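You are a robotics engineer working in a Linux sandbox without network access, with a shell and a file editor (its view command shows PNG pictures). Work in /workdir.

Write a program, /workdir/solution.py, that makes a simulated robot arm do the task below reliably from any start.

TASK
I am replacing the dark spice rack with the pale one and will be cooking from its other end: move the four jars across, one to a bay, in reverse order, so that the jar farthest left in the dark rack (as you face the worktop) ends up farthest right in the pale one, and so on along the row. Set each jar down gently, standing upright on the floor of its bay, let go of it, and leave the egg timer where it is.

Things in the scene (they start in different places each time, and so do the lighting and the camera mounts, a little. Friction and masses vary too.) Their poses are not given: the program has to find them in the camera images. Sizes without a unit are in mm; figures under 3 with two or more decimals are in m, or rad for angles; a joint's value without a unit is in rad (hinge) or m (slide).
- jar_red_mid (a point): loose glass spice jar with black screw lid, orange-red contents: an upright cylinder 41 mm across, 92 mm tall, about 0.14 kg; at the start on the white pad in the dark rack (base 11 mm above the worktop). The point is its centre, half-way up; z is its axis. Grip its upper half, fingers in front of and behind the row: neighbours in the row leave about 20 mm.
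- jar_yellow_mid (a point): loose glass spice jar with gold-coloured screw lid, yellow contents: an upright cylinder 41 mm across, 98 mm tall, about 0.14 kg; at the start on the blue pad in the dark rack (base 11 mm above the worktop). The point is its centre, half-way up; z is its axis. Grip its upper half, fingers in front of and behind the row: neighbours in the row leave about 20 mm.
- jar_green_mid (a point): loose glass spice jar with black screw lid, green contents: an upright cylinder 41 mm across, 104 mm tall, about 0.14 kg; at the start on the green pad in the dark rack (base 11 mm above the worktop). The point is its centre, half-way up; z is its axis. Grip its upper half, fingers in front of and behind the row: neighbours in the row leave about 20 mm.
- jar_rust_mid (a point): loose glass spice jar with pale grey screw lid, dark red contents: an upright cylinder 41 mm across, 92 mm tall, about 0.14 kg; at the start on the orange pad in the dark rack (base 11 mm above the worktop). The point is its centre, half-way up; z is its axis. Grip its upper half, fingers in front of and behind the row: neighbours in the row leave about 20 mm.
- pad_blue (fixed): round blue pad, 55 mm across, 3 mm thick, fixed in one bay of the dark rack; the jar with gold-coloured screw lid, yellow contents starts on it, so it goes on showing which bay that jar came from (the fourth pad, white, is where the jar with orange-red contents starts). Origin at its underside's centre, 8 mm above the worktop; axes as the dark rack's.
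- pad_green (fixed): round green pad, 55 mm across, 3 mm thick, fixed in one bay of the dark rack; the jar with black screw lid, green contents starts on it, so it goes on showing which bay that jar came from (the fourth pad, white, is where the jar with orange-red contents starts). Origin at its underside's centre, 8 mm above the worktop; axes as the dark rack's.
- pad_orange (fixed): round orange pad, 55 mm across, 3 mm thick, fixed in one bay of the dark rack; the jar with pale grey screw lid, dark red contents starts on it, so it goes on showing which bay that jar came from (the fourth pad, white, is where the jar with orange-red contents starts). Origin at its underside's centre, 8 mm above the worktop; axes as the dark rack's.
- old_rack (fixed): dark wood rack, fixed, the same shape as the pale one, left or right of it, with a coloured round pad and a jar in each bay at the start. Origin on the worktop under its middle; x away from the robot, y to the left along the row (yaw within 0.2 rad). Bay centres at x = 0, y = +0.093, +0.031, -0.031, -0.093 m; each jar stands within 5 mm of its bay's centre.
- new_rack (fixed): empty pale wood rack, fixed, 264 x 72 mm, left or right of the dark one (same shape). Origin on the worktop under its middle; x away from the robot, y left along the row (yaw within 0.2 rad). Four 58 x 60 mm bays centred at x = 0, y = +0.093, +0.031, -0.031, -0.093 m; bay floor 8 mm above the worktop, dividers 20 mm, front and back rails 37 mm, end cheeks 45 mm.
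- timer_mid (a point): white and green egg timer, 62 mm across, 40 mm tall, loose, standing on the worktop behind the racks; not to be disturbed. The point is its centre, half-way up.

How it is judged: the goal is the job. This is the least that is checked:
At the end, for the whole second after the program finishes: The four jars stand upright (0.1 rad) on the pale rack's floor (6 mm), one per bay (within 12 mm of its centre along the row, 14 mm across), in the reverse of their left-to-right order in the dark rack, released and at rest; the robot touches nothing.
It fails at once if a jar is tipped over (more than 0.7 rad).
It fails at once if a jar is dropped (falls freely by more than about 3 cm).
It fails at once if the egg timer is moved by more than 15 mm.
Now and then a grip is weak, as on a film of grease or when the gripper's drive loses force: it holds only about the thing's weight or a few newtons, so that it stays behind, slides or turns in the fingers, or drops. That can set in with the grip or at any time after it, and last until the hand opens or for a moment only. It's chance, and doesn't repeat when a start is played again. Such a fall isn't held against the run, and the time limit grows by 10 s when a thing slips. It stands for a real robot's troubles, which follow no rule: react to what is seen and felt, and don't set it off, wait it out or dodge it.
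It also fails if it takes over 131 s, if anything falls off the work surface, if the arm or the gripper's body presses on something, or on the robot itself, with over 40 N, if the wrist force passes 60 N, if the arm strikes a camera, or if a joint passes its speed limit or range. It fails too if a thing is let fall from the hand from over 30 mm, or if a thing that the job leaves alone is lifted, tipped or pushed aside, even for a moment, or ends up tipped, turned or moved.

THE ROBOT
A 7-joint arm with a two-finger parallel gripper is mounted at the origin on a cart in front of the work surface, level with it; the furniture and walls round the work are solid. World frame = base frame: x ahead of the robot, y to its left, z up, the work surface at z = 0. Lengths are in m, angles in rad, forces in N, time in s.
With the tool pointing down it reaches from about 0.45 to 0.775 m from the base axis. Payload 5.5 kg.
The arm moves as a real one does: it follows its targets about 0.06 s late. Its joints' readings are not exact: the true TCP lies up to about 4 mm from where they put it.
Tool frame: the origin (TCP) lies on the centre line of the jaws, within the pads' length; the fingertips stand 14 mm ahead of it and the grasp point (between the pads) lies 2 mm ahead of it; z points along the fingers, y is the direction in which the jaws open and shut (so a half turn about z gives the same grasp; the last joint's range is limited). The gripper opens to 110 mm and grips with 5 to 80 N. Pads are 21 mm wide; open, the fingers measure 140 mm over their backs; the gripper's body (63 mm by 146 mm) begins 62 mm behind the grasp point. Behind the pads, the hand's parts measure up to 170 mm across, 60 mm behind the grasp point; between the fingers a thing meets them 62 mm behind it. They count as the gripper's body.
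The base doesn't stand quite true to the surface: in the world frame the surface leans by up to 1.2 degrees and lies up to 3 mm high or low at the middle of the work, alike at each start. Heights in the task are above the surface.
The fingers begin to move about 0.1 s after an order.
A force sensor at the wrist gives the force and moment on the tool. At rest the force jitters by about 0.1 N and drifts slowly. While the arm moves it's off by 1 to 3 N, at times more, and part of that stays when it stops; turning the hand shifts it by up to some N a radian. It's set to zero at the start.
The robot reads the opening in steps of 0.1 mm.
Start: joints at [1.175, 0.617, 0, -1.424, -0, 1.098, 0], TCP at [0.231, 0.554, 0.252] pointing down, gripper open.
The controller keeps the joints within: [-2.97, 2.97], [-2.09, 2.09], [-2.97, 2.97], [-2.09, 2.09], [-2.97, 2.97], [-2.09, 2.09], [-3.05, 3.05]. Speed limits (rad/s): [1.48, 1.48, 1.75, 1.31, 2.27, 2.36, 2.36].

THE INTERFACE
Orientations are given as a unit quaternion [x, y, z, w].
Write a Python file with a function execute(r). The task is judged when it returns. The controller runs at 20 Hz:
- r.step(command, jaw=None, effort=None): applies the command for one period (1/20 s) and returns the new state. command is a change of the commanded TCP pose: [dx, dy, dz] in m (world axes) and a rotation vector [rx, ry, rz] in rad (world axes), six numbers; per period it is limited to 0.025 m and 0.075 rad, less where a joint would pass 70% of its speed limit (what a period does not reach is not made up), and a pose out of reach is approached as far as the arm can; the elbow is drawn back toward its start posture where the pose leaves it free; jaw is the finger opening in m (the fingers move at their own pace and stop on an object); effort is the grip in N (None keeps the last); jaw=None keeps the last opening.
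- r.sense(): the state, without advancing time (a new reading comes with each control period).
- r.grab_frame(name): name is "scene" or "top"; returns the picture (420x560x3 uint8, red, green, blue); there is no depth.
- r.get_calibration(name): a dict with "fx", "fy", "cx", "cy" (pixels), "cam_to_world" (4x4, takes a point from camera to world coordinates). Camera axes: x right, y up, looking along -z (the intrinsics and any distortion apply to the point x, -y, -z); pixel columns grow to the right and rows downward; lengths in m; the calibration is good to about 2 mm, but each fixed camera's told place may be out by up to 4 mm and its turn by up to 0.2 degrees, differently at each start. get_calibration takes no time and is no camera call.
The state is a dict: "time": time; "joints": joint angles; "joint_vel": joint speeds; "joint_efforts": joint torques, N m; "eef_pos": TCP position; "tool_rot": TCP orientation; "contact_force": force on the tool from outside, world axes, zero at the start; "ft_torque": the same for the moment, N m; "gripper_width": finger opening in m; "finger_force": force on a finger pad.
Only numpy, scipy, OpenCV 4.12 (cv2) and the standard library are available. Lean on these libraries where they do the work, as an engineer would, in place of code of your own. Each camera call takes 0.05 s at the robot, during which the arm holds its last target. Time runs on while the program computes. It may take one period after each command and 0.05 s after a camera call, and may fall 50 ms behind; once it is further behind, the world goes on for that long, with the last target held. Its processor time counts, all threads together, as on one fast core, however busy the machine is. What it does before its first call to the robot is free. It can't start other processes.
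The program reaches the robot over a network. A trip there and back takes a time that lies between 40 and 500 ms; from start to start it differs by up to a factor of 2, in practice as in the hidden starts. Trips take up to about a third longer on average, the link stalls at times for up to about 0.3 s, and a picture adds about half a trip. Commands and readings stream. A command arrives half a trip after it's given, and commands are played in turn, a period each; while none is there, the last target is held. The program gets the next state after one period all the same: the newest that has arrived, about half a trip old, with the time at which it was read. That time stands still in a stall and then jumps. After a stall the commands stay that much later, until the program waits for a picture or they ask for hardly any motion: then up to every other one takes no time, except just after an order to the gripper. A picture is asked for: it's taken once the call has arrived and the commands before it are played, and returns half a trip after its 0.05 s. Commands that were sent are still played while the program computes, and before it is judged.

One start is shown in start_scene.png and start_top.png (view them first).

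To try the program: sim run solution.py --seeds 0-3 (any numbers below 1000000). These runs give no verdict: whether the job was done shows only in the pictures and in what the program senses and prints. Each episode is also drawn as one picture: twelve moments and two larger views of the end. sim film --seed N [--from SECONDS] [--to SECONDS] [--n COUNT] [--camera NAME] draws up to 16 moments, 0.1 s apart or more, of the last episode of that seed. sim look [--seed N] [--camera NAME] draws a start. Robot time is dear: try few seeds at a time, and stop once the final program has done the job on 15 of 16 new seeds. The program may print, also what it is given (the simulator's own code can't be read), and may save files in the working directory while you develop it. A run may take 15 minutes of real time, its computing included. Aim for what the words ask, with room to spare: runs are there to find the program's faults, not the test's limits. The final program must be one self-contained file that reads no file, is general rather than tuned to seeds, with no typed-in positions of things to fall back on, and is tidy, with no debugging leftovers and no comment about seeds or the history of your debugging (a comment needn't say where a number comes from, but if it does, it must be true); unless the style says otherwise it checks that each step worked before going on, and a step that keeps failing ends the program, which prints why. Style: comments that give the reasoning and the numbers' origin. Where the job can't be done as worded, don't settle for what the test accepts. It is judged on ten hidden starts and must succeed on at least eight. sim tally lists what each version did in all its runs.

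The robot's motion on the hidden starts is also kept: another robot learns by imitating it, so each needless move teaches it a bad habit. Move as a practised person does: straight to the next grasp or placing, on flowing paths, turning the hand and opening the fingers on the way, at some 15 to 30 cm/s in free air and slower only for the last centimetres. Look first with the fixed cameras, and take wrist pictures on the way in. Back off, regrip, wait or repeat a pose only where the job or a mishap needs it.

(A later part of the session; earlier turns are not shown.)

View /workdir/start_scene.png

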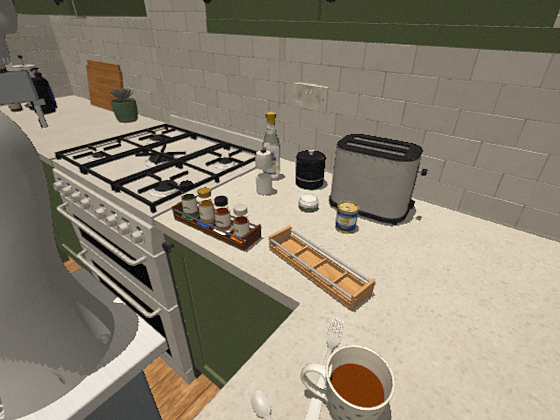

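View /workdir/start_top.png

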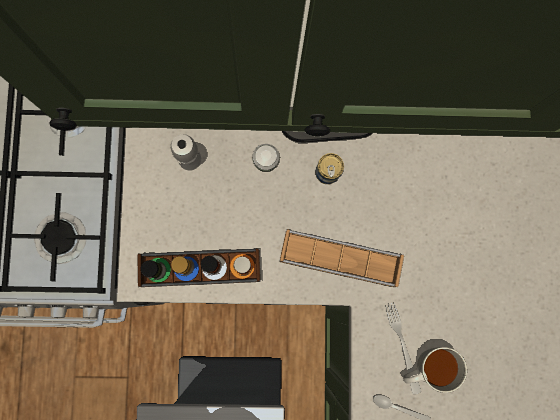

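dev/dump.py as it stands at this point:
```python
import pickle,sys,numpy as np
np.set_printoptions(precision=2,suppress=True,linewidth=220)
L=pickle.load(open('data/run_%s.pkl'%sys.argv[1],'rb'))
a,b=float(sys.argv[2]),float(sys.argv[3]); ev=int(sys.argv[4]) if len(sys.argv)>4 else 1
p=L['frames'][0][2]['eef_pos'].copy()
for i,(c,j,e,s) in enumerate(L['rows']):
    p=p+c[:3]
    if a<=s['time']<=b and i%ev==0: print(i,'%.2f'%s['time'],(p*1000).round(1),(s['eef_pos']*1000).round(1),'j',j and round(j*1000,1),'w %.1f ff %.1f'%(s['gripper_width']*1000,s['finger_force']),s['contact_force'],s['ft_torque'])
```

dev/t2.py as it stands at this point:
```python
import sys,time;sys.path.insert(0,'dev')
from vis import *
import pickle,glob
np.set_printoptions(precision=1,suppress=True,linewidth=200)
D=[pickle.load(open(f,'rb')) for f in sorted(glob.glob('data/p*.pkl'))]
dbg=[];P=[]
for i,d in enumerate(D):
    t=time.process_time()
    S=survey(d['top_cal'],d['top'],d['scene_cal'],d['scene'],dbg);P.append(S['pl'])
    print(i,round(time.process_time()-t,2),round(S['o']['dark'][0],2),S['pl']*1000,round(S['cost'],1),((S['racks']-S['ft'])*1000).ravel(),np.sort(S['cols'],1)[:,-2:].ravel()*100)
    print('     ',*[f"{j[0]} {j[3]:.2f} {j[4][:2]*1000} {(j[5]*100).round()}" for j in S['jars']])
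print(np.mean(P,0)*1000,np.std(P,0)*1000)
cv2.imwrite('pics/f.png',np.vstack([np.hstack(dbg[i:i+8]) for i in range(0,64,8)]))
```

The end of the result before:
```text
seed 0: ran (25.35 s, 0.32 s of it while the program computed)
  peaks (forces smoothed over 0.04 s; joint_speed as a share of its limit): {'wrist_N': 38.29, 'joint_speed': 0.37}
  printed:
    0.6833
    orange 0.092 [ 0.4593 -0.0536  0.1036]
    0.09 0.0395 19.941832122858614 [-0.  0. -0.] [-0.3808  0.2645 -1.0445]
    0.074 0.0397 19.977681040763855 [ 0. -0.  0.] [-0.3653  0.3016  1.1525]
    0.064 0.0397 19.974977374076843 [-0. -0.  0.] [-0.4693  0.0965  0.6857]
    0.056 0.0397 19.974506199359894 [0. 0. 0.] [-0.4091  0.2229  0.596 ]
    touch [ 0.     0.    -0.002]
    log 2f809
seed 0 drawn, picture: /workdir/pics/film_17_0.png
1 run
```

View /workdir/pics/film_17_0.png

```bash
cd /workdir; python3 dev/dump.py 2f809 0 4.5 5; python3 dev/dump.py 2f809 5 7;  python3 dev/dump.py 2f809 13.3 23
cat > dev/fr.py <<'E'
import pickle,sys,numpy as np,cv2
L=pickle.load(open('data/run_%s.pkl'%sys.argv[1],'rb'))
ims=[]
for n,i,s,f in L['frames'][int(sys.argv[2]) if len(sys.argv)>2 else 0:][:8]:
    c=f[100:350,110:440] if n=='top' else f[90:340,110:440]
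    c=cv2.resize(c[...,::-1],None,fx=2,fy=2,interpolation=cv2.INTER_CUBIC); cv2.putText(c,'%.1f'%s['time'],(5,25),0,.8,(0,0,255),2); ims.append(c)
while len(ims)%2: ims.append(ims[0]*0)
cv2.imwrite('pics/f.png',np.vstack([np.hstack(ims[i:i+2]) for i in range(0,len(ims),2)]))
E
python3 dev/fr.py 2f809 2
```

View /workdir/pics/f.png

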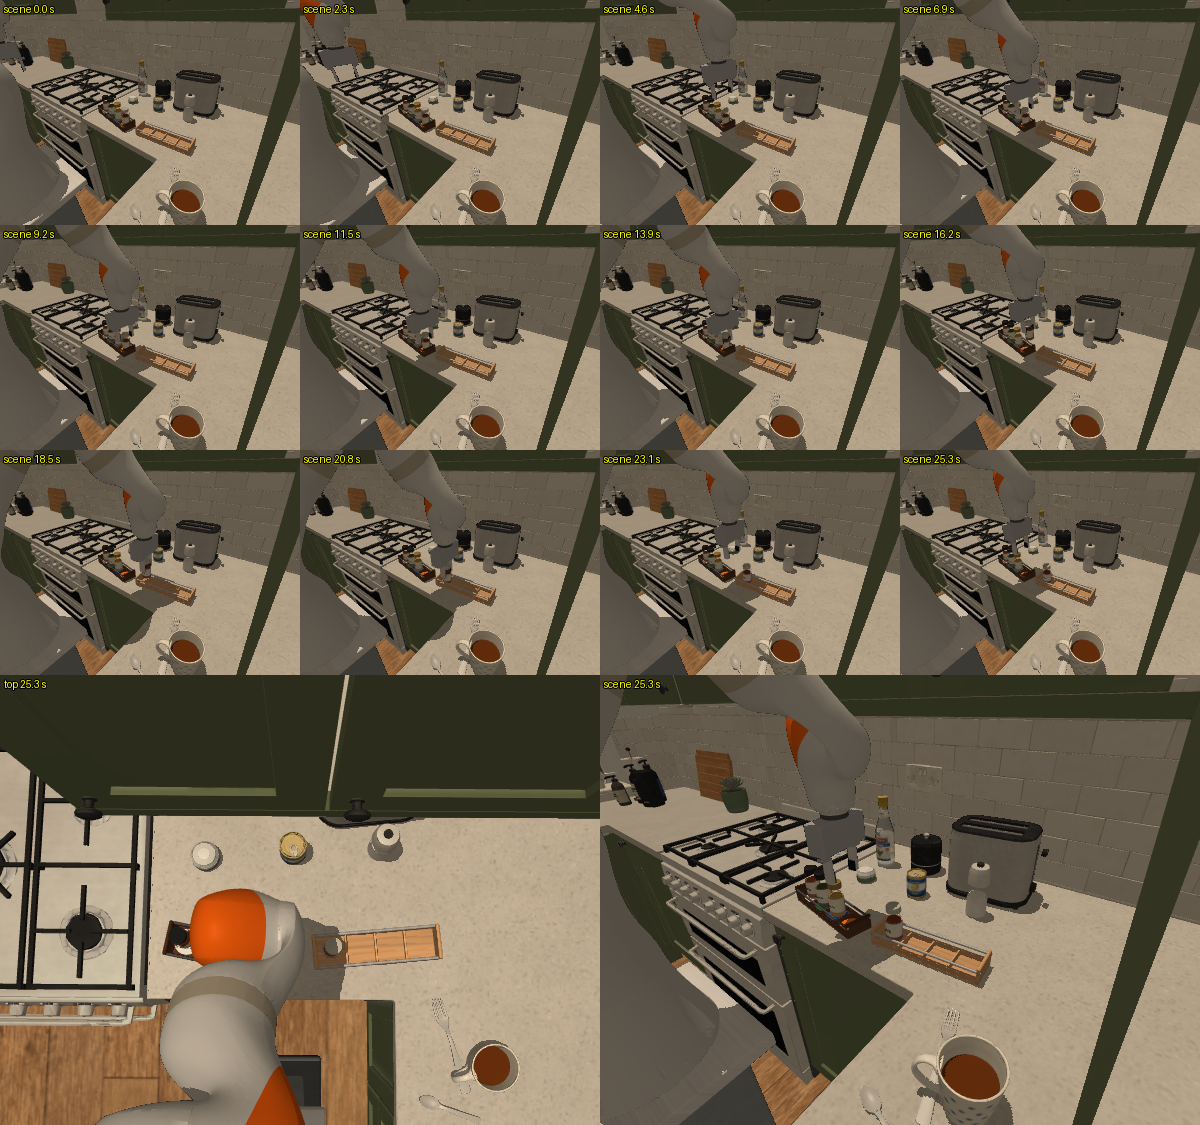

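```text
0 0.72 [231.5 553.2 251.5] [231.3 553.6 251.5] j 75.0 w 110.5 ff 0.0 [-0.   -0.    0.03] [ 0.  0. -0.]
5 0.99 [236.1 541.  250.4] [232.2 551.2 251.3] j 75.0 w 93.5 ff 0.0 [-0.01  1.16 -0.26] [ 0.06 -0.    0.  ]
10 1.23 [246.4 513.3 248.1] [238.3 535.  249.9] j 75.0 w 75.1 ff 0.0 [-0.2   0.65 -0.28] [ 0.03  0.01 -0.  ]
15 1.48 [261.6 472.9 244.7] [250.1 503.7 247.3] j 75.0 w 75.0 ff 0.0 [-0.13  0.82  0.2 ] [0.03 0.02 0.01]
20 1.74 [280.6 422.5 240.4] [267.  458.8 243.5] j 75.0 w 75.0 ff 0.0 [ 0.23  0.93 -0.03] [ 0.03 -0.    0.01]
25 1.98 [302.3 364.5 235.5] [286.2 407.7 239.1] j 75.0 w 75.0 ff 0.0 [-0.18  0.14 -0.15] [0.03 0.01 0.  ]
30 2.24 [325.8 301.8 230.2] [309.3 346.2 233.9] j 75.0 w 75.0 ff 0.0 [-0.05 -0.14  0.2 ] [ 0.02  0.02 -0.01]
35 2.49 [350.2 237.  224.7] [333.2 282.5 228.5] j 75.0 w 75.0 ff 0.0 [-1.35  0.24 -0.79] [0.01 0.04 0.01]
40 2.74 [374.3 172.7 219.2] [357.5 217.6 223. ] j 75.0 w 75.0 ff 0.0 [-0.11  1.38 -1.32] [ 0.03  0.03 -0.01]
45 2.99 [397.2 111.6 214. ] [381.4 154.  217.6] j 75.0 w 75.0 ff 0.0 [-0.62 -1.13 -0.03] [0.01 0.04 0.  ]
50 3.23 [418.   56.3 209.3] [403.1  96.3 212.7] j 75.0 w 75.0 ff 0.0 [ 0.33 -0.43 -0.63] [-0.01  0.01  0.01]
55 3.49 [435.5   9.5 205.4] [423.6  41.4 208.1] j 75.0 w 75.0 ff 0.0 [-0.32  0.55 -0.73] [-0.    0.03  0.01]
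60 3.74 [448.9 -26.1 202.3] [440.   -2.4 204.4] j 75.0 w 75.0 ff 0.0 [-0.61 -0.49 -0.38] [0.   0.02 0.  ]
65 3.99 [457.1 -47.9 200.5] [451.9 -34.1 201.7] j 75.0 w 75.0 ff 0.0 [-0.49  0.29  0.46] [-0.01  0.02  0.01]
70 4.24 [459.3 -53.6 199.3] [458.4 -51.3 200.2] j None w 75.0 ff 0.0 [ 0.17 -0.95  0.15] [-0.04 -0.01  0.  ]
75 4.49 [459.3 -53.6 179.2] [459.4 -53.6 195.7] j None w 75.0 ff 0.0 [-0.36  0.53  1.13] [0.02 0.02 0.  ]
86 5.04 [459.3 -53.6 109.5] [459.2 -53.6 127.7] j None w 75.0 ff 0.0 [-0.28 -0.29 -0.77] [ 0.01  0.01 -0.  ]
87 5.09 [459.3 -53.6 106.3] [459.2 -53.6 121.6] j None w 75.0 ff 0.0 [-0.86  0.19 -1.49] [ 0.01  0.03 -0.01]
88 5.13 [459.3 -53.6 104.3] [459.2 -53.6 117.1] j None w 75.0 ff 0.0 [-1.19 -0.19 -1.48] [ 0.01  0.01 -0.  ]
89 5.19 [459.3 -53.6 103.6] [459.2 -53.6 111.6] j None w 75.0 ff 0.0 [-0.78 -0.98 -0.97] [-0.01  0.03 -0.01]
90 5.24 [459.3 -53.6 103.6] [459.2 -53.6 108. ] j None w 75.0 ff 0.0 [ 0.   -0.3  -1.11] [0.02 0.01 0.01]
91 5.29 [459.3 -53.6 103.6] [459.2 -53.6 105.4] j None w 75.0 ff 0.0 [-0.07 -0.14 -1.55] [0.01 0.02 0.01]
92 5.34 [459.3 -53.6 103.6] [459.1 -53.6 104. ] j None w 75.0 ff 0.0 [-0.42  0.35 -1.34] [ 0.02  0.03 -0.01]
93 5.39 [459.3 -53.6 103.6] [459.1 -53.6 103.6] j None w 75.0 ff 0.0 [-0.54  0.46 -0.41] [ 0.03  0.04 -0.  ]
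94 5.43 [459.3 -53.6 103.6] [459.2 -53.6 103.6] j 0.0 w 75.0 ff 0.0 [-0.43  0.32 -0.19] [0.02 0.03 0.  ]
95 5.47 [459.3 -53.6 103.6] [459.2 -53.6 103.6] j 0.0 w 75.0 ff 0.0 [-0.46  0.25 -0.12] [ 0.02  0.02 -0.  ]
96 5.54 [459.3 -53.6 103.6] [459.2 -53.6 103.6] j 0.0 w 75.0 ff 0.0 [-0.38  0.17 -0.17] [0.02 0.02 0.  ]
97 5.58 [459.3 -53.6 103.6] [459.2 -53.6 103.6] j 0.0 w 75.0 ff 0.0 [-0.42  0.21 -0.13] [0.03 0.03 0.  ]
98 5.64 [459.3 -53.6 103.6] [459.2 -53.6 103.6] j 0.0 w 72.0 ff 0.0 [-0.46  0.24 -0.17] [0.02 0.02 0.  ]
99 5.67 [459.3 -53.6 103.6] [459.3 -53.6 103.6] j 0.0 w 63.4 ff 0.0 [-0.32  0.2  -0.13] [0.02 0.03 0.  ]
100 5.74 [459.3 -53.6 103.6] [459.2 -53.6 103.6] j 0.0 w 39.7 ff 10.9 [-2.    0.48  0.3 ] [-0.02 -0.15  0.  ]
101 5.79 [459.3 -53.6 103.6] [459.2 -53.7 103.6] j 0.0 w 39.5 ff 19.9 [-0.35  0.13 -0.82] [0.01 0.   0.01]
102 5.84 [459.3 -53.6 103.6] [459.2 -53.6 103.6] j 0.0 w 39.5 ff 19.9 [-0.3   0.22 -0.82] [ 0.02  0.01 -0.01]
103 5.89 [459.3 -53.6 103.6] [459.2 -53.6 103.6] j 0.0 w 39.5 ff 19.9 [-0.52  0.28 -0.82] [ 0.01  0.   -0.  ]
104 5.93 [459.3 -53.6 103.6] [459.2 -53.7 103.6] j 0.0 w 39.5 ff 19.9 [-0.36  0.36 -0.79] [ 0.02  0.01 -0.  ]
105 5.97 [459.3 -53.6 103.6] [459.2 -53.7 103.6] j 0.0 w 39.5 ff 19.9 [-0.38  0.29 -0.69] [ 0.02 -0.   -0.01]
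106 6.04 [459.3 -53.6 103.6] [459.2 -53.6 103.6] j 0.0 w 39.5 ff 19.9 [-0.38  0.27 -0.7 ] [ 0.01  0.   -0.  ]
107 6.08 [459.3 -53.6 103.6] [459.2 -53.6 103.6] j 0.0 w 39.5 ff 19.9 [-0.38  0.32 -0.85] [ 0.01 -0.   -0.01]
108 6.14 [459.3 -53.6 103.6] [459.2 -53.6 103.6] j 0.0 w 39.5 ff 19.9 [-0.45  0.26 -0.9 ] [ 0.02 -0.    0.  ]
109 6.19 [459.3 -53.6 103.6] [459.2 -53.6 103.6] j 0.0 w 39.5 ff 19.9 [-0.38  0.26 -1.04] [ 0.01  0.   -0.  ]
110 6.24 [459.3 -53.6 103.6] [459.2 -53.6 103.6] j 60.0 w 39.5 ff 19.9 [-0.42  0.48 -0.93] [0.02 0.   0.01]
111 6.28 [459.3 -53.6 103.6] [459.2 -53.6 103.6] j 60.0 w 39.5 ff 19.9 [-0.34  0.33 -0.84] [ 0.03  0.   -0.  ]
112 6.34 [459.3 -53.6 103.6] [459.2 -53.7 103.6] j 60.0 w 39.5 ff 19.9 [-0.28  0.29 -0.89] [ 0.02 -0.   -0.  ]
113 6.38 [459.3 -53.6 103.6] [459.2 -53.6 103.6] j 60.0 w 39.5 ff 19.9 [-0.32  0.32 -0.88] [0.02 0.01 0.  ]
114 6.44 [459.3 -53.6 103.6] [459.2 -53.6 103.6] j 60.0 w 42.5 ff 0.0 [-0.36  0.37 -0.18] [0.02 0.02 0.01]
115 6.49 [459.3 -53.6 103.6] [459.2 -53.6 103.6] j 60.0 w 53.2 ff 0.0 [-0.32  0.34 -0.16] [0.02 0.02 0.01]
116 6.53 [459.3 -53.6 103.6] [459.3 -53.6 103.6] j 60.0 w 57.2 ff 0.0 [-0.36  0.27 -0.06] [0.02 0.03 0.  ]
117 6.58 [459.3 -53.6 103.6] [459.3 -53.6 103.6] j 60.0 w 59.0 ff 0.0 [-0.31  0.35  0.01] [0.03 0.02 0.01]
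118 6.64 [459.3 -53.6 103.6] [459.3 -53.6 103.6] j 60.0 w 59.7 ff 0.0 [-0.31  0.29 -0.07] [ 0.03  0.03 -0.  ]
119 6.69 [459.3 -53.6 103.6] [459.3 -53.6 103.6] j 60.0 w 59.9 ff 0.0 [-0.37  0.33 -0.14] [0.03 0.02 0.  ]
120 6.73 [459.3 -53.6 103.5] [459.3 -53.6 103.6] j None w 60.0 ff 0.0 [-0.29  0.33 -0.05] [ 0.02  0.02 -0.  ]
121 6.78 [459.3 -53.6 103.2] [459.2 -53.6 103.6] j None w 60.0 ff 0.0 [-0.44  0.38 -0.08] [ 0.02  0.02 -0.  ]
122 6.84 [459.3 -53.6 102.7] [459.3 -53.6 103.6] j None w 60.0 ff 0.0 [-0.44  0.41 -0.11] [ 0.02  0.03 -0.  ]
123 6.90 [459.3 -53.6 102. ] [459.3 -53.6 103.5] j None w 60.0 ff 0.0 [-0.52  0.29  0.44] [0.03 0.02 0.01]
124 6.94 [459.3 -53.6 101.1] [459.3 -53.6 103.3] j None w 60.0 ff 0.0 [-0.48  0.41  0.32] [0.02 0.02 0.01]
125 6.97 [459.3 -53.6 100.2] [459.3 -53.6 103.1] j None w 60.0 ff 0.0 [-0.5   0.36  0.29] [0.03 0.03 0.01]
252 13.32 [459.3 -53.6  69.6] [459.2 -53.7  69.6] j 0.0 w 39.7 ff 20.0 [-0.32  0.04  0.51] [-0.    0.08  0.  ]
253 13.38 [459.3 -53.6  69.6] [459.2 -53.7  69.6] j 0.0 w 39.7 ff 20.0 [-0.22  0.02  0.62] [-0.04  0.07 -0.  ]
254 13.43 [459.3 -53.6  69.6] [459.3 -53.6  69.6] j 0.0 w 39.7 ff 20.0 [-0.48  0.15  0.74] [-0.03  0.06  0.01]
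255 13.49 [459.3 -53.6  69.6] [459.3 -53.6  69.6] j 0.0 w 39.7 ff 20.0 [-0.47  0.31  0.57] [ 0.02  0.05 -0.  ]
256 13.53 [459.3 -53.6  69.6] [459.3 -53.6  69.6] j 0.0 w 39.7 ff 20.0 [-0.36  0.49  0.61] [ 0.05  0.06 -0.  ]
257 13.59 [459.3 -53.6  69.6] [459.3 -53.6  69.6] j 0.0 w 39.7 ff 20.0 [-0.36  0.49  0.56] [ 0.07  0.06 -0.01]
258 13.64 [459.3 -53.6  69.6] [459.3 -53.7  69.6] j 0.0 w 39.7 ff 20.0 [-0.37  0.15  0.43] [ 0.02  0.05 -0.  ]
259 13.68 [459.3 -53.6  69.6] [459.3 -53.6  69.6] j 0.0 w 39.7 ff 20.0 [-0.41  0.22  0.6 ] [0.   0.06 0.  ]
260 14.15 [459.3 -53.6  70.4] [459.3 -53.6  69.6] j None w 39.7 ff 20.0 [-0.5   0.17  0.71] [-0.03  0.06  0.01]
261 14.21 [459.3 -53.6  72.6] [459.3 -53.6  69.6] j None w 39.7 ff 20.0 [-0.46  0.04  0.8 ] [-0.02  0.07  0.01]
262 14.26 [459.3 -53.6  76.1] [459.2 -53.6  69.9] j None w 39.7 ff 20.0 [-0.42  0.29 -1.77] [0.04 0.03 0.  ]
263 14.28 [459.3 -53.6  80.6] [459.2 -53.6  70.2] j None w 39.7 ff 20.0 [-0.48  0.24 -2.75] [0.01 0.04 0.  ]
264 14.34 [459.3 -53.6  85.9] [459.1 -53.6  72.3] j None w 39.7 ff 20.0 [-0.53  0.1  -2.69] [0.03 0.04 0.  ]
265 14.41 [459.3 -53.6  91.8] [459.1 -53.6  76.8] j None w 39.7 ff 20.0 [ 0.22 -0.24 -2.24] [ 0.02  0.03 -0.  ]
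266 14.45 [459.3 -53.6  98.1] [459.1 -53.6  80.6] j None w 39.7 ff 20.0 [-0.52  0.29 -2.57] [0.02 0.03 0.01]
267 14.49 [459.3 -53.6 104.6] [459.1 -53.6  84.9] j None w 39.7 ff 20.0 [-0.41  0.49 -1.85] [0.02 0.02 0.  ]
268 14.54 [459.3 -53.6 111.2] [459.2 -53.6  90.7] j None w 39.7 ff 20.0 [-0.62 -0.06 -2.25] [0.01 0.05 0.01]
269 14.61 [459.3 -53.6 117.5] [459.2 -53.6  99.1] j None w 39.7 ff 20.0 [-0.11 -0.27 -1.22] [0.01 0.01 0.  ]
270 14.65 [459.3 -53.6 123.4] [459.2 -53.6 104.5] j None w 39.7 ff 20.0 [-0.54 -0.01 -1.51] [ 0.03  0.02 -0.  ]
271 14.70 [459.3 -53.6 128.7] [459.2 -53.6 111.1] j None w 39.7 ff 20.0 [-0.43  0.19 -1.75] [0.02 0.03 0.  ]
272 14.76 [459.3 -53.6 133.2] [459.3 -53.6 118.4] j None w 39.7 ff 20.0 [-0.43  0.14 -1.13] [ 0.02  0.03 -0.  ]
273 14.80 [459.3 -53.6 136.6] [459.3 -53.6 122.8] j None w 39.7 ff 20.0 [-0.61  0.02 -0.9 ] [ 0.01  0.04 -0.01]
274 14.86 [459.3 -53.6 138.9] [459.3 -53.6 128.6] j None w 39.7 ff 20.0 [-0.99 -0.19 -1.46] [ 0.02  0.03 -0.01]
275 14.91 [459.3 -53.6 139.6] [459.3 -53.6 133. ] j None w 39.7 ff 20.0 [-0.93 -0.44 -1.03] [ 0.02  0.02 -0.  ]
276 14.94 [459.3 -53.6 139.6] [459.3 -53.6 135.4] j None w 39.7 ff 20.0 [-0.69 -0.06 -0.06] [ 0.02  0.02 -0.  ]
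277 15.00 [459.3 -53.6 139.6] [459.3 -53.6 138.3] j None w 39.7 ff 20.0 [-0.75  0.03 -0.05] [ 0.03  0.03 -0.  ]
278 15.06 [459.3 -53.6 139.6] [459.3 -53.7 139.6] j None w 39.7 ff 20.0 [-0.64  0.16 -0.28] [0.01 0.03 0.  ]
279 15.11 [459.3 -53.6 139.6] [459.3 -53.6 139.7] j None w 39.7 ff 20.0 [-0.62  0.13 -0.97] [ 0.02  0.03 -0.  ]
280 15.13 [459.3 -53.6 139.6] [459.3 -53.6 139.7] j None w 39.7 ff 20.0 [-0.8   0.1  -1.14] [ 0.    0.03 -0.  ]
281 15.19 [459.3 -53.6 139.6] [459.2 -53.6 139.6] j None w 39.7 ff 20.0 [-0.63  0.12 -1.1 ] [0.01 0.04 0.  ]
282 15.65 [459.3 -54.  139.6] [459.2 -53.6 139.6] j None w 39.7 ff 20.0 [-0.65 -0.16 -1.22] [ 0.    0.03 -0.01]
283 15.70 [459.4 -55.1 139.6] [459.2 -53.6 139.6] j None w 39.7 ff 20.0 [-0.77 -0.07 -1.13] [ 0.01  0.03 -0.01]
284 15.75 [459.7 -56.9 139.5] [459.2 -53.7 139.6] j None w 39.7 ff 20.0 [-0.53  0.11 -1.35] [0.03 0.03 0.  ]
285 15.80 [460.  -59.3 139.4] [459.3 -54.2 139.6] j None w 39.7 ff 20.0 [-0.71  0.88 -1.4 ] [ 0.07  0.04 -0.  ]
286 15.85 [460.3 -62.3 139.3] [459.5 -55.4 139.5] j None w 39.7 ff 20.0 [-0.85  0.71 -1.2 ] [ 0.07  0.05 -0.01]
287 15.90 [460.8 -65.9 139.1] [459.7 -57.3 139.5] j None w 39.7 ff 20.0 [-0.39  1.02 -1.53] [0.07 0.03 0.01]
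288 15.94 [461.3 -69.8 138.9] [460.  -59.4 139.4] j None w 39.7 ff 20.0 [-0.34  1.21 -1.43] [ 0.08  0.03 -0.  ]
289 16.00 [461.8 -74.2 138.8] [460.4 -62.9 139.2] j None w 39.7 ff 20.0 [-0.69  0.71 -0.78] [0.05 0.03 0.01]
290 16.04 [462.4 -79.  138.6] [460.8 -65.8 139.1] j None w 39.7 ff 20.0 [-0.06  0.07 -1.05] [ 0.05  0.03 -0.01]
291 16.08 [463.1 -84.1 138.3] [461.2 -69.1 138.9] j None w 39.7 ff 20.0 [ 0.15  0.73 -1.32] [0.07 0.03 0.01]
292 16.15 [463.7 -89.5 138.1] [461.9 -75.  138.7] j None w 39.7 ff 20.0 [-0.04  0.55 -1.96] [0.04 0.04 0.  ]
293 16.20 [464.4 -95.  137.9] [462.5 -79.8 138.5] j None w 39.7 ff 20.0 [-0.69 -0.   -1.75] [ 0.04  0.03 -0.  ]
294 16.24 [ 465.2 -100.7  137.6] [463.1 -84.1 138.3] j None w 39.7 ff 20.0 [-0.13  0.12 -1.43] [ 0.03  0.04 -0.01]
295 16.30 [ 465.9 -106.5  137.4] [463.8 -90.3 138. ] j None w 39.7 ff 20.0 [-0.42 -0.34 -1.63] [ 0.03  0.03 -0.  ]
296 16.34 [ 466.6 -112.4  137.1] [464.4 -95.  137.8] j None w 39.7 ff 20.0 [-0.19 -0.29 -1.11] [ 0.03  0.03 -0.  ]
297 16.39 [ 467.4 -118.3  136.9] [ 465.1 -100.7  137.6] j None w 39.7 ff 20.0 [-1.36 -0.6  -1.21] [0.01 0.03 0.01]
298 16.40 [ 468.1 -124.1  136.6] [ 465.3 -101.6  137.6] j None w 39.7 ff 20.0 [-1.54 -0.34 -0.98] [ 0.03  0.04 -0.01]
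299 16.50 [ 468.8 -129.8  136.4] [ 466.7 -113.3  137.1] j None w 39.7 ff 20.0 [-0.46  0.39 -1.07] [ 0.03  0.03 -0.  ]
300 16.54 [ 469.5 -135.4  136.1] [ 467.2 -117.2  136.9] j None w 39.7 ff 20.0 [-0.15 -4.07 -1.52] [-0.29 -0.01  0.01]
301 16.59 [ 470.2 -140.7  135.9] [ 467.5 -120.1  136.8] j None w 39.7 ff 20.0 [-1.53  3.13 -1.59] [ 0.23  0.07 -0.01]
302 16.65 [ 470.8 -145.8  135.7] [ 468.3 -125.8  136.5] j None w 39.7 ff 20.0 [-0.61  0.63 -1.15] [0.06 0.04 0.01]
303 16.70 [ 471.4 -150.6  135.5] [ 469.  -131.5  136.3] j None w 39.7 ff 20.0 [-1.35  0.82 -1.36] [ 0.02  0.05 -0.01]
304 16.74 [ 471.9 -155.   135.3] [ 469.6 -136.2  136.1] j None w 39.7 ff 20.0 [-0.75  0.53 -1.28] [0.02 0.04 0.01]
305 16.79 [ 472.4 -159.   135.1] [ 470.2 -141.5  135.9] j None w 39.7 ff 20.0 [-0.65  0.01 -1.64] [0.01 0.04 0.  ]
306 16.84 [ 472.9 -162.5  135. ] [ 470.9 -146.5  135.6] j None w 39.7 ff 20.0 [-0.1   0.08 -1.07] [0.01 0.02 0.  ]
307 16.90 [ 473.3 -165.5  134.9] [ 471.5 -152.   135.4] j None w 39.7 ff 20.0 [ 0.21 -0.17 -1.27] [-0.01  0.03 -0.01]
308 16.93 [ 473.6 -167.9  134.8] [ 471.8 -154.2  135.3] j None w 39.7 ff 20.0 [-0.25 -0.59 -1.75] [-0.02  0.04  0.  ]
309 17.00 [ 473.8 -169.7  134.7] [ 472.6 -160.1  135.1] j None w 39.7 ff 20.0 [-0.74 -0.49 -1.18] [-0.02  0.03  0.01]
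310 17.05 [ 473.9 -170.8  134.6] [ 473.  -163.5  134.9] j None w 39.7 ff 20.0 [-0.4  -0.4  -0.79] [0.   0.03 0.02]
311 17.10 [ 474.  -171.2  134.6] [ 473.3 -166.3  134.8] j None w 39.7 ff 20.0 [-0.31 -0.2  -1.04] [-0.01  0.04  0.  ]
312 17.12 [ 474.  -171.2  134.6] [ 473.5 -167.5  134.7] j None w 39.7 ff 20.0 [-1.06 -0.34 -0.42] [-0.03  0.05  0.  ]
313 17.20 [ 474.  -171.2  134.6] [ 473.8 -170.1  134.6] j None w 39.7 ff 20.0 [-0.65 -0.58 -1.66] [-0.01  0.04  0.  ]
314 17.25 [ 474.  -171.2  134.6] [ 473.9 -171.   134.6] j None w 39.7 ff 20.0 [-1.11 -0.58 -1.34] [-0.02  0.05 -0.  ]
315 17.29 [ 474.  -171.2  134.6] [ 473.9 -171.2  134.6] j None w 39.7 ff 20.0 [-0.83 -0.45 -1.47] [-0.01  0.04  0.  ]
316 17.35 [ 474.  -171.2  134.6] [ 474.  -171.2  134.6] j None w 39.7 ff 20.0 [-0.78 -0.02 -1.6 ] [0.02 0.05 0.01]
317 17.40 [ 474.  -171.2  134.6] [ 473.9 -171.2  134.6] j None w 39.7 ff 20.0 [-0.97 -0.12 -1.47] [ 0.02  0.05 -0.  ]
318 17.87 [ 474.  -171.2  134. ] [ 473.9 -171.2  134.6] j None w 39.7 ff 20.0 [-0.93 -0.15 -1.5 ] [0.01 0.05 0.  ]
319 17.92 [ 474.  -171.2  132.2] [ 473.9 -171.2  134.6] j None w 39.7 ff 20.0 [-0.97 -0.04 -1.46] [0.01 0.05 0.01]
320 17.96 [ 474.  -171.2  129.5] [ 474.  -171.2  134.5] j None w 39.7 ff 20.0 [-0.98  0.05 -0.87] [0.01 0.05 0.  ]
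321 18.01 [ 474.  -171.2  126. ] [ 474.  -171.2  134. ] j None w 39.7 ff 20.0 [-0.9   0.1  -0.26] [ 0.02  0.03 -0.01]
322 18.07 [ 474.  -171.2  121.9] [ 474.  -171.2  132.1] j None w 39.7 ff 20.0 [-0.83  0.71 -0.09] [ 0.02  0.03 -0.01]
323 18.11 [ 474.  -171.2  117.2] [ 474.  -171.2  130. ] j None w 39.7 ff 20.0 [-1.01  0.13 -0.39] [0.02 0.04 0.  ]
324 18.17 [ 474.  -171.2  112.2] [ 474.  -171.2  126. ] j None w 39.7 ff 20.0 [-0.83 -0.07 -1.11] [ 0.02  0.04 -0.  ]
325 18.22 [ 474.  -171.2  107.1] [ 474.  -171.2  121.8] j None w 39.7 ff 20.0 [-1.56 -0.85 -0.85] [0.01 0.05 0.  ]
326 18.24 [ 474.  -171.2  102. ] [ 474.  -171.2  119.5] j None w 39.7 ff 20.0 [-1.95 -0.61 -1.38] [ 0.02  0.06 -0.01]
327 18.32 [ 474.  -171.2   97. ] [ 474.  -171.2  112.2] j None w 39.7 ff 20.0 [-0.9  -0.05 -0.91] [ 0.01  0.04 -0.01]
328 18.36 [ 474.  -171.2   92.4] [ 474.  -171.2  108. ] j None w 39.7 ff 20.0 [-0.95 -0.07 -0.2 ] [0.02 0.04 0.  ]
329 18.38 [ 474.  -171.2   88.2] [ 474.  -171.2  106.3] j None w 39.7 ff 20.0 [-0.45  0.53 -0.21] [ 0.02  0.03 -0.01]
330 18.38 [ 474.  -171.2   84.7] [ 474.  -171.2  106.3] j None w 39.7 ff 20.0 [-0.45  0.53 -0.21] [ 0.02  0.03 -0.01]
331 18.52 [ 474.  -171.2   82. ] [ 473.8 -171.1   93.3] j None w 39.7 ff 20.0 [-1.3  -0.02 -4.85] [ 0.01  0.05 -0.  ]
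332 18.57 [ 474.  -171.2   80.2] [ 473.8 -171.1   91.8] j None w 39.7 ff 20.0 [-0.95  0.37  1.94] [ 0.03  0.03 -0.  ]
333 18.62 [ 474.  -171.2   79.6] [ 474.  -171.2   88.9] j None w 39.7 ff 20.0 [-1.17  0.67 -0.93] [0.02 0.05 0.01]
334 18.66 [ 474.  -171.2   79.6] [ 474.  -171.2   86. ] j None w 39.7 ff 20.0 [-0.8   0.27 -2.3 ] [0.03 0.05 0.01]
335 18.70 [ 474.  -171.2   79.6] [ 473.9 -171.2   83.4] j None w 39.7 ff 20.0 [-0.57 -0.23 -2.46] [0.01 0.04 0.  ]
336 18.76 [ 474.  -171.2   79.6] [ 473.9 -171.1   80.8] j None w 39.7 ff 20.0 [-1.04  0.16 -2.27] [0.02 0.06 0.  ]
337 18.82 [ 474.  -171.2   79.6] [ 473.8 -171.1   79.6] j None w 39.7 ff 20.0 [-0.92  0.48 -1.99] [ 0.03  0.05 -0.  ]
338 18.87 [ 474.  -171.2   79.6] [ 473.9 -171.1   79.5] j None w 39.7 ff 20.0 [-0.79  0.13 -1.38] [ 0.01  0.04 -0.  ]
339 18.92 [ 474.  -171.2   79.1] [ 473.9 -171.2   79.5] j None w 39.7 ff 20.0 [-0.68  0.06 -1.28] [0.01 0.03 0.  ]
340 18.94 [ 474.  -171.2   78.6] [ 473.9 -171.2   79.5] j None w 39.7 ff 20.0 [-0.6  -0.1  -1.24] [ 0.02  0.04 -0.  ]
341 19.01 [ 474.  -171.2   78.1] [ 473.9 -171.2   79.6] j None w 39.7 ff 20.0 [-0.73 -0.05 -1.42] [ 0.02  0.03 -0.  ]
342 19.07 [ 474.  -171.2   77.6] [ 474.  -171.2   79.5] j None w 39.7 ff 20.0 [-0.81 -0.12 -0.92] [0.01 0.03 0.01]
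343 19.12 [ 474.  -171.2   77.1] [ 474.  -171.2   79.2] j None w 39.7 ff 20.0 [-0.76  0.13 -0.85] [ 0.02  0.03 -0.01]
344 19.14 [ 474.  -171.2   76.6] [ 474.  -171.2   78.9] j None w 39.7 ff 20.0 [-0.88 -0.02 -1.19] [0.01 0.05 0.  ]
345 19.22 [ 474.  -171.2   76.1] [ 474.  -171.2   78.2] j None w 39.7 ff 20.0 [-0.93  0.46 -0.97] [0.03 0.04 0.01]
346 19.26 [ 474.  -171.2   75.6] [ 473.9 -171.2   77.8] j None w 39.7 ff 20.0 [-1.02  0.34 -1.4 ] [ 0.03  0.04 -0.  ]
347 19.32 [ 474.  -171.2   75.1] [ 473.9 -171.2   77.2] j None w 39.7 ff 20.0 [-1.06  0.1  -1.45] [0.02 0.06 0.01]
348 19.36 [ 474.  -171.2   74.6] [ 473.9 -171.2   76.8] j None w 39.7 ff 20.0 [-1.32 -0.15 -1.94] [ 0.01  0.06 -0.  ]
349 19.42 [ 474.  -171.2   74.1] [ 473.9 -171.2   76.2] j None w 39.7 ff 20.0 [-0.98  0.05 -1.48] [0.02 0.04 0.  ]
350 19.47 [ 474.  -171.2   73.6] [ 473.9 -171.2   75.7] j None w 39.7 ff 20.0 [-1.06  0.1  -1.33] [0.03 0.06 0.01]
351 19.51 [ 474.  -171.2   73.1] [ 473.9 -171.2   75.3] j None w 39.7 ff 20.0 [-0.72  0.05 -1.23] [0.02 0.04 0.  ]
352 19.57 [ 474.  -171.2   72.6] [ 473.9 -171.2   74.6] j None w 39.7 ff 20.0 [-0.39  0.35 -1.12] [ 0.02  0.03 -0.  ]
353 19.62 [ 474.  -171.2   72.1] [ 473.9 -171.2   74.2] j None w 39.7 ff 20.0 [-0.45  0.52 -1.12] [0.03 0.03 0.01]
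354 19.67 [ 474.  -171.2   71.6] [ 473.9 -171.2   73.7] j None w 39.7 ff 20.0 [-0.84  0.62 -1.13] [0.04 0.03 0.  ]
355 19.72 [ 474.  -171.2   71.1] [ 473.9 -171.2   73.2] j None w 39.7 ff 20.0 [-0.95  0.22 -0.88] [ 0.03  0.04 -0.01]
356 19.77 [ 474.  -171.2   70.6] [ 473.9 -171.2   72.7] j None w 39.7 ff 20.0 [-0.73  0.22 -0.93] [0.03 0.04 0.01]
357 19.82 [ 474.  -171.2   70.1] [ 473.9 -171.2   72.2] j None w 39.7 ff 20.0 [-0.99 -0.06 -0.85] [0.01 0.04 0.  ]
358 19.86 [ 474.  -171.2   69.6] [ 473.9 -171.2   71.8] j None w 39.7 ff 20.0 [-0.94  0.   -1.2 ] [0.02 0.04 0.  ]
359 19.90 [ 474.  -171.2   69.1] [ 473.9 -171.2   71.3] j None w 39.7 ff 20.0 [-1.16  0.08 -1.09] [ 0.02  0.04 -0.01]
360 19.96 [ 474.  -171.2   68.6] [ 473.9 -171.2   70.8] j None w 39.7 ff 20.0 [-0.9   0.13 -0.85] [0.03 0.04 0.  ]
361 20.01 [ 474.  -171.2   68.1] [ 473.9 -171.2   70.3] j None w 39.7 ff 20.0 [-0.91  0.31 -1.17] [ 0.02  0.04 -0.01]
362 20.07 [ 474.  -171.2   67.6] [ 473.9 -171.2   69.7] j None w 39.7 ff 20.0 [-0.65  0.38 -1.19] [ 0.05  0.03 -0.01]
363 20.12 [ 474.  -171.2   67.1] [ 473.9 -171.2   69.2] j None w 39.7 ff 20.0 [-0.83  0.35 -1.07] [0.03 0.04 0.01]
364 20.17 [ 474.  -171.2   66.6] [ 473.9 -171.2   68.7] j None w 39.7 ff 20.0 [-0.81  0.16 -0.95] [0.04 0.04 0.  ]
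365 20.22 [ 474.  -171.2   66.1] [ 473.9 -171.2   68.2] j None w 39.7 ff 20.0 [-1.09  0.11 -0.99] [ 0.02  0.05 -0.01]
366 20.27 [ 474.  -171.2   65.6] [ 473.9 -171.2   67.7] j None w 39.7 ff 20.0 [-0.8  -0.03 -1.28] [0.02 0.04 0.  ]
367 20.32 [ 474.  -171.2   65.1] [ 473.9 -171.2   67.2] j None w 39.7 ff 20.0 [-0.68  0.07 -1.16] [0.02 0.03 0.01]
368 20.37 [ 474.  -171.2   64.6] [ 473.9 -171.2   66.7] j None w 39.7 ff 20.0 [-1.03 -0.36 -0.92] [ 0.01  0.03 -0.01]
369 20.42 [ 474.  -171.2   64.1] [ 473.9 -171.2   66.2] j None w 39.7 ff 20.0 [-0.67 -0.07 -1.22] [0.01 0.04 0.01]
370 20.47 [ 474.  -171.2   63.6] [ 473.9 -171.2   65.7] j None w 39.7 ff 20.0 [-0.64 -0.14 -1.32] [ 0.02  0.03 -0.  ]
371 20.52 [ 474.  -171.2   63.1] [ 473.9 -171.2   65.2] j None w 39.7 ff 20.0 [-0.73 -0.11 -1.23] [ 0.02  0.03 -0.  ]
372 20.57 [ 474.  -171.2   62.6] [ 474.  -171.2   64.7] j None w 39.7 ff 20.0 [-3.39 -0.59 18.42] [-0.06  0.5  -0.01]
373 20.59 [ 474.  -171.2   62.6] [ 474.1 -171.3   64.7] j None w 39.7 ff 20.0 [-3.06  0.2  24.65] [ 0.07  0.61 -0.01]
374 20.66 [ 474.  -171.2   62.6] [ 474.3 -171.4   64.4] j None w 39.7 ff 20.0 [-6.16  0.91 35.28] [ 0.11  1.22 -0.  ]
375 20.71 [ 474.  -171.2   62.6] [ 474.4 -171.4   64. ] j None w 39.7 ff 20.0 [-5.6   1.11 35.13] [ 0.1   1.12 -0.01]
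376 20.76 [ 474.  -171.2   62.6] [ 474.5 -171.4   63.5] j None w 39.7 ff 20.0 [-5.18  0.74 37.23] [ 0.03  1.05 -0.01]
377 20.81 [ 474.  -171.2   62.6] [ 474.4 -171.4   63.4] j None w 39.7 ff 20.0 [-5.85  0.89 39.02] [ 0.06  1.21 -0.02]
378 20.87 [ 474.  -171.2   62.6] [ 474.5 -171.4   63.4] j None w 39.7 ff 20.0 [-5.89  1.07 37.84] [ 0.08  1.21 -0.01]
379 20.92 [ 474.  -171.2   62.6] [ 474.5 -171.4   63.4] j None w 39.7 ff 20.0 [-5.94  1.12 37.59] [ 0.08  1.19 -0.01]
380 20.95 [ 474.  -171.2   62.6] [ 474.5 -171.4   63.4] j None w 39.7 ff 20.0 [-5.77  1.1  37.55] [ 0.07  1.2  -0.01]
381 21.02 [ 474.  -171.2   62.6] [ 474.5 -171.4   63.4] j 70.0 w 39.7 ff 20.0 [-5.88  1.06 37.5 ] [ 0.08  1.2  -0.01]
382 21.05 [ 474.  -171.2   62.6] [ 474.5 -171.4   63.4] j 70.0 w 39.7 ff 20.0 [-5.79  1.   37.47] [ 0.08  1.2  -0.01]
383 21.10 [ 474.  -171.2   62.6] [ 474.5 -171.4   63.4] j 70.0 w 39.7 ff 20.0 [-5.86  1.07 37.49] [ 0.08  1.19 -0.01]
384 21.17 [ 474.  -171.2   62.6] [ 474.5 -171.4   63.4] j 70.0 w 39.7 ff 20.0 [-5.84  1.07 37.55] [0.08 1.2  0.  ]
385 21.19 [ 474.  -171.2   62.6] [ 474.5 -171.4   63.3] j 70.0 w 41.3 ff 0.0 [ 0.35 -0.22 -1.06] [ 0.01 -0.02  0.  ]
386 21.27 [ 474.  -171.2   62.6] [ 474.  -171.2   62.7] j 70.0 w 60.5 ff 0.0 [-0.74  0.31  0.02] [ 0.02  0.04 -0.  ]
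387 21.32 [ 474.  -171.2   62.6] [ 474.  -171.2   62.6] j 70.0 w 66.7 ff 0.0 [-0.92  0.46 -0.06] [0.03 0.04 0.  ]
388 21.37 [ 474.  -171.2   62.6] [ 474.  -171.2   62.6] j 70.0 w 68.8 ff 0.0 [-0.84  0.35  0.21] [ 0.01  0.03 -0.01]
389 21.40 [ 474.  -171.2   62.6] [ 474.  -171.2   62.6] j 70.0 w 69.4 ff 0.0 [-0.79  0.39  0.3 ] [0.01 0.03 0.01]
390 21.47 [ 474.  -171.2   62.6] [ 474.  -171.2   62.6] j 70.0 w 69.9 ff 0.0 [-0.9   0.29  0.12] [ 0.01  0.03 -0.  ]
391 21.52 [ 474.  -171.2   63.5] [ 474.  -171.2   62.6] j None w 70.0 ff 0.0 [-0.82  0.29  0.4 ] [0.01 0.04 0.  ]
392 21.56 [ 474.  -171.2   66.1] [ 474.  -171.2   62.6] j None w 70.0 ff 0.0 [-0.82  0.34  0.35] [0.03 0.04 0.01]
393 21.62 [ 474.  -171.2   70. ] [ 473.9 -171.2   62.7] j None w 70.0 ff 0.0 [-0.93  0.44 -0.52] [0.02 0.04 0.  ]
394 21.67 [ 474.  -171.2   75.1] [ 473.9 -171.2   63.5] j None w 70.0 ff 0.0 [-0.83  0.63 -1.93] [0.03 0.05 0.  ]
395 21.72 [ 474.  -171.2   81.2] [ 473.8 -171.1   65.7] j None w 70.0 ff 0.0 [-0.99  0.11 -1.59] [0.01 0.05 0.01]
396 21.76 [ 474.  -171.2   87.9] [ 473.8 -171.1   68.6] j None w 70.0 ff 0.0 [-0.55  0.89 -1.24] [ 0.04  0.03 -0.  ]
397 21.82 [ 474.  -171.2   95.2] [ 473.9 -171.1   74.2] j None w 70.0 ff 0.0 [-0.02  0.48 -1.19] [ 0.01  0.03 -0.  ]
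398 21.86 [ 474.  -171.2  102.6] [ 473.9 -171.1   79.1] j None w 70.0 ff 0.0 [-0.44 -0.45 -0.6 ] [ 0.    0.06 -0.01]
399 21.92 [ 474.  -171.2  110.1] [ 473.9 -171.2   86.7] j None w 70.0 ff 0.0 [-0.91  0.53  0.28] [0.01 0.04 0.  ]
400 21.97 [ 474.  -171.2  117.3] [ 473.9 -171.2   93.9] j None w 70.0 ff 0.0 [-1.59  0.7  -0.3 ] [0.03 0.07 0.  ]
401 22.01 [ 474.  -171.2  124.1] [ 474.  -171.2  100. ] j None w 70.0 ff 0.0 [-0.74  0.83  0.04] [0.02 0.04 0.  ]
402 22.07 [ 474.  -171.2  130.1] [ 474.  -171.2  108.7] j None w 70.0 ff 0.0 [-0.31 -0.12  0.68] [ 0.02  0.03 -0.  ]
403 22.12 [ 474.  -171.2  135.2] [ 474.  -171.2  116. ] j None w 70.0 ff 0.0 [-0.36 -0.2   0.12] [0.02 0.03 0.01]
404 22.15 [ 474.  -171.2  139.2] [ 474.  -171.2  120.6] j None w 70.0 ff 0.0 [-0.8   0.27  0.04] [ 0.02  0.04 -0.01]
405 22.15 [ 474.  -171.2  141.7] [ 474.  -171.2  120.6] j None w 70.0 ff 0.0 [-0.8   0.27  0.04] [ 0.02  0.04 -0.01]
406 22.15 [ 474.  -171.2  142.6] [ 474.  -171.2  120.6] j None w 70.0 ff 0.0 [-0.8   0.27  0.04] [ 0.02  0.04 -0.01]
407 22.15 [ 474.  -170.1  142.6] [ 474.  -171.2  120.6] j None w 70.0 ff 0.0 [-0.8   0.27  0.04] [ 0.02  0.04 -0.01]
408 22.37 [ 474.  -167.   142.6] [ 474.1 -171.2  135.4] j None w 70.0 ff 0.0 [-0.74  0.56 -0.04] [0.02 0.04 0.  ]
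409 22.42 [ 474.  -162.1  142.6] [ 474.  -171.2  135.3] j None w 70.0 ff 0.0 [-0.29  0.13 -1.05] [ 0. -0.  0.]
410 22.47 [ 474.  -155.6  142.6] [ 473.8 -171.1  136.8] j None w 70.0 ff 0.0 [-1.58  0.58 -2.18] [ 0.03  0.07 -0.01]
411 22.51 [ 474.  -147.7  142.6] [ 473.9 -171.1  139.3] j None w 70.0 ff 0.0 [-0.89  0.32  0.48] [0.02 0.04 0.  ]
412 22.57 [ 474.  -138.8  142.6] [ 474.  -171.2  141.9] j None w 70.0 ff 0.0 [-0.79 -0.32  1.23] [-0.01  0.04  0.01]
413 22.62 [ 474.  -128.9  142.6] [ 474.1 -170.8  142.6] j None w 70.0 ff 0.0 [-1.16 -1.08  0.55] [-0.05  0.04 -0.01]
414 22.64 [ 474.  -118.4  142.6] [ 474.1 -170.2  142.7] j None w 70.0 ff 0.0 [-1.34 -2.29  0.03] [-0.13  0.04 -0.  ]
415 22.70 [ 474.  -107.4  142.6] [ 473.9 -166.8  142.6] j None w 70.0 ff 0.0 [-0.73 -1.51 -0.06] [-0.09  0.03  0.01]
416 22.77 [474.  -96.2 142.6] [ 474.  -160.   142.6] j None w 70.0 ff 0.0 [-1.14 -1.34  0.68] [-0.06  0.04  0.  ]
417 22.81 [474.  -85.  142.6] [ 474.  -154.3  142.6] j None w 70.0 ff 0.0 [-1.1  -0.77 -0.38] [-0.05  0.04  0.  ]
418 22.87 [474.  -74.  142.6] [ 474.  -144.9  142.6] j None w 70.0 ff 0.0 [ 0.    0.34 -0.4 ] [-0.04  0.04 -0.  ]
419 22.92 [474.  -63.4 142.6] [ 474.  -135.6  142.6] j None w 70.0 ff 0.0 [-1.23 -0.44  0.74] [-0.03  0.05 -0.  ]
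420 22.97 [474.  -53.6 142.6] [ 474.  -125.5  142.6] j None w 70.0 ff 0.0 [-2.12 -0.68 -0.4 ] [-0.05  0.04 -0.02]
```

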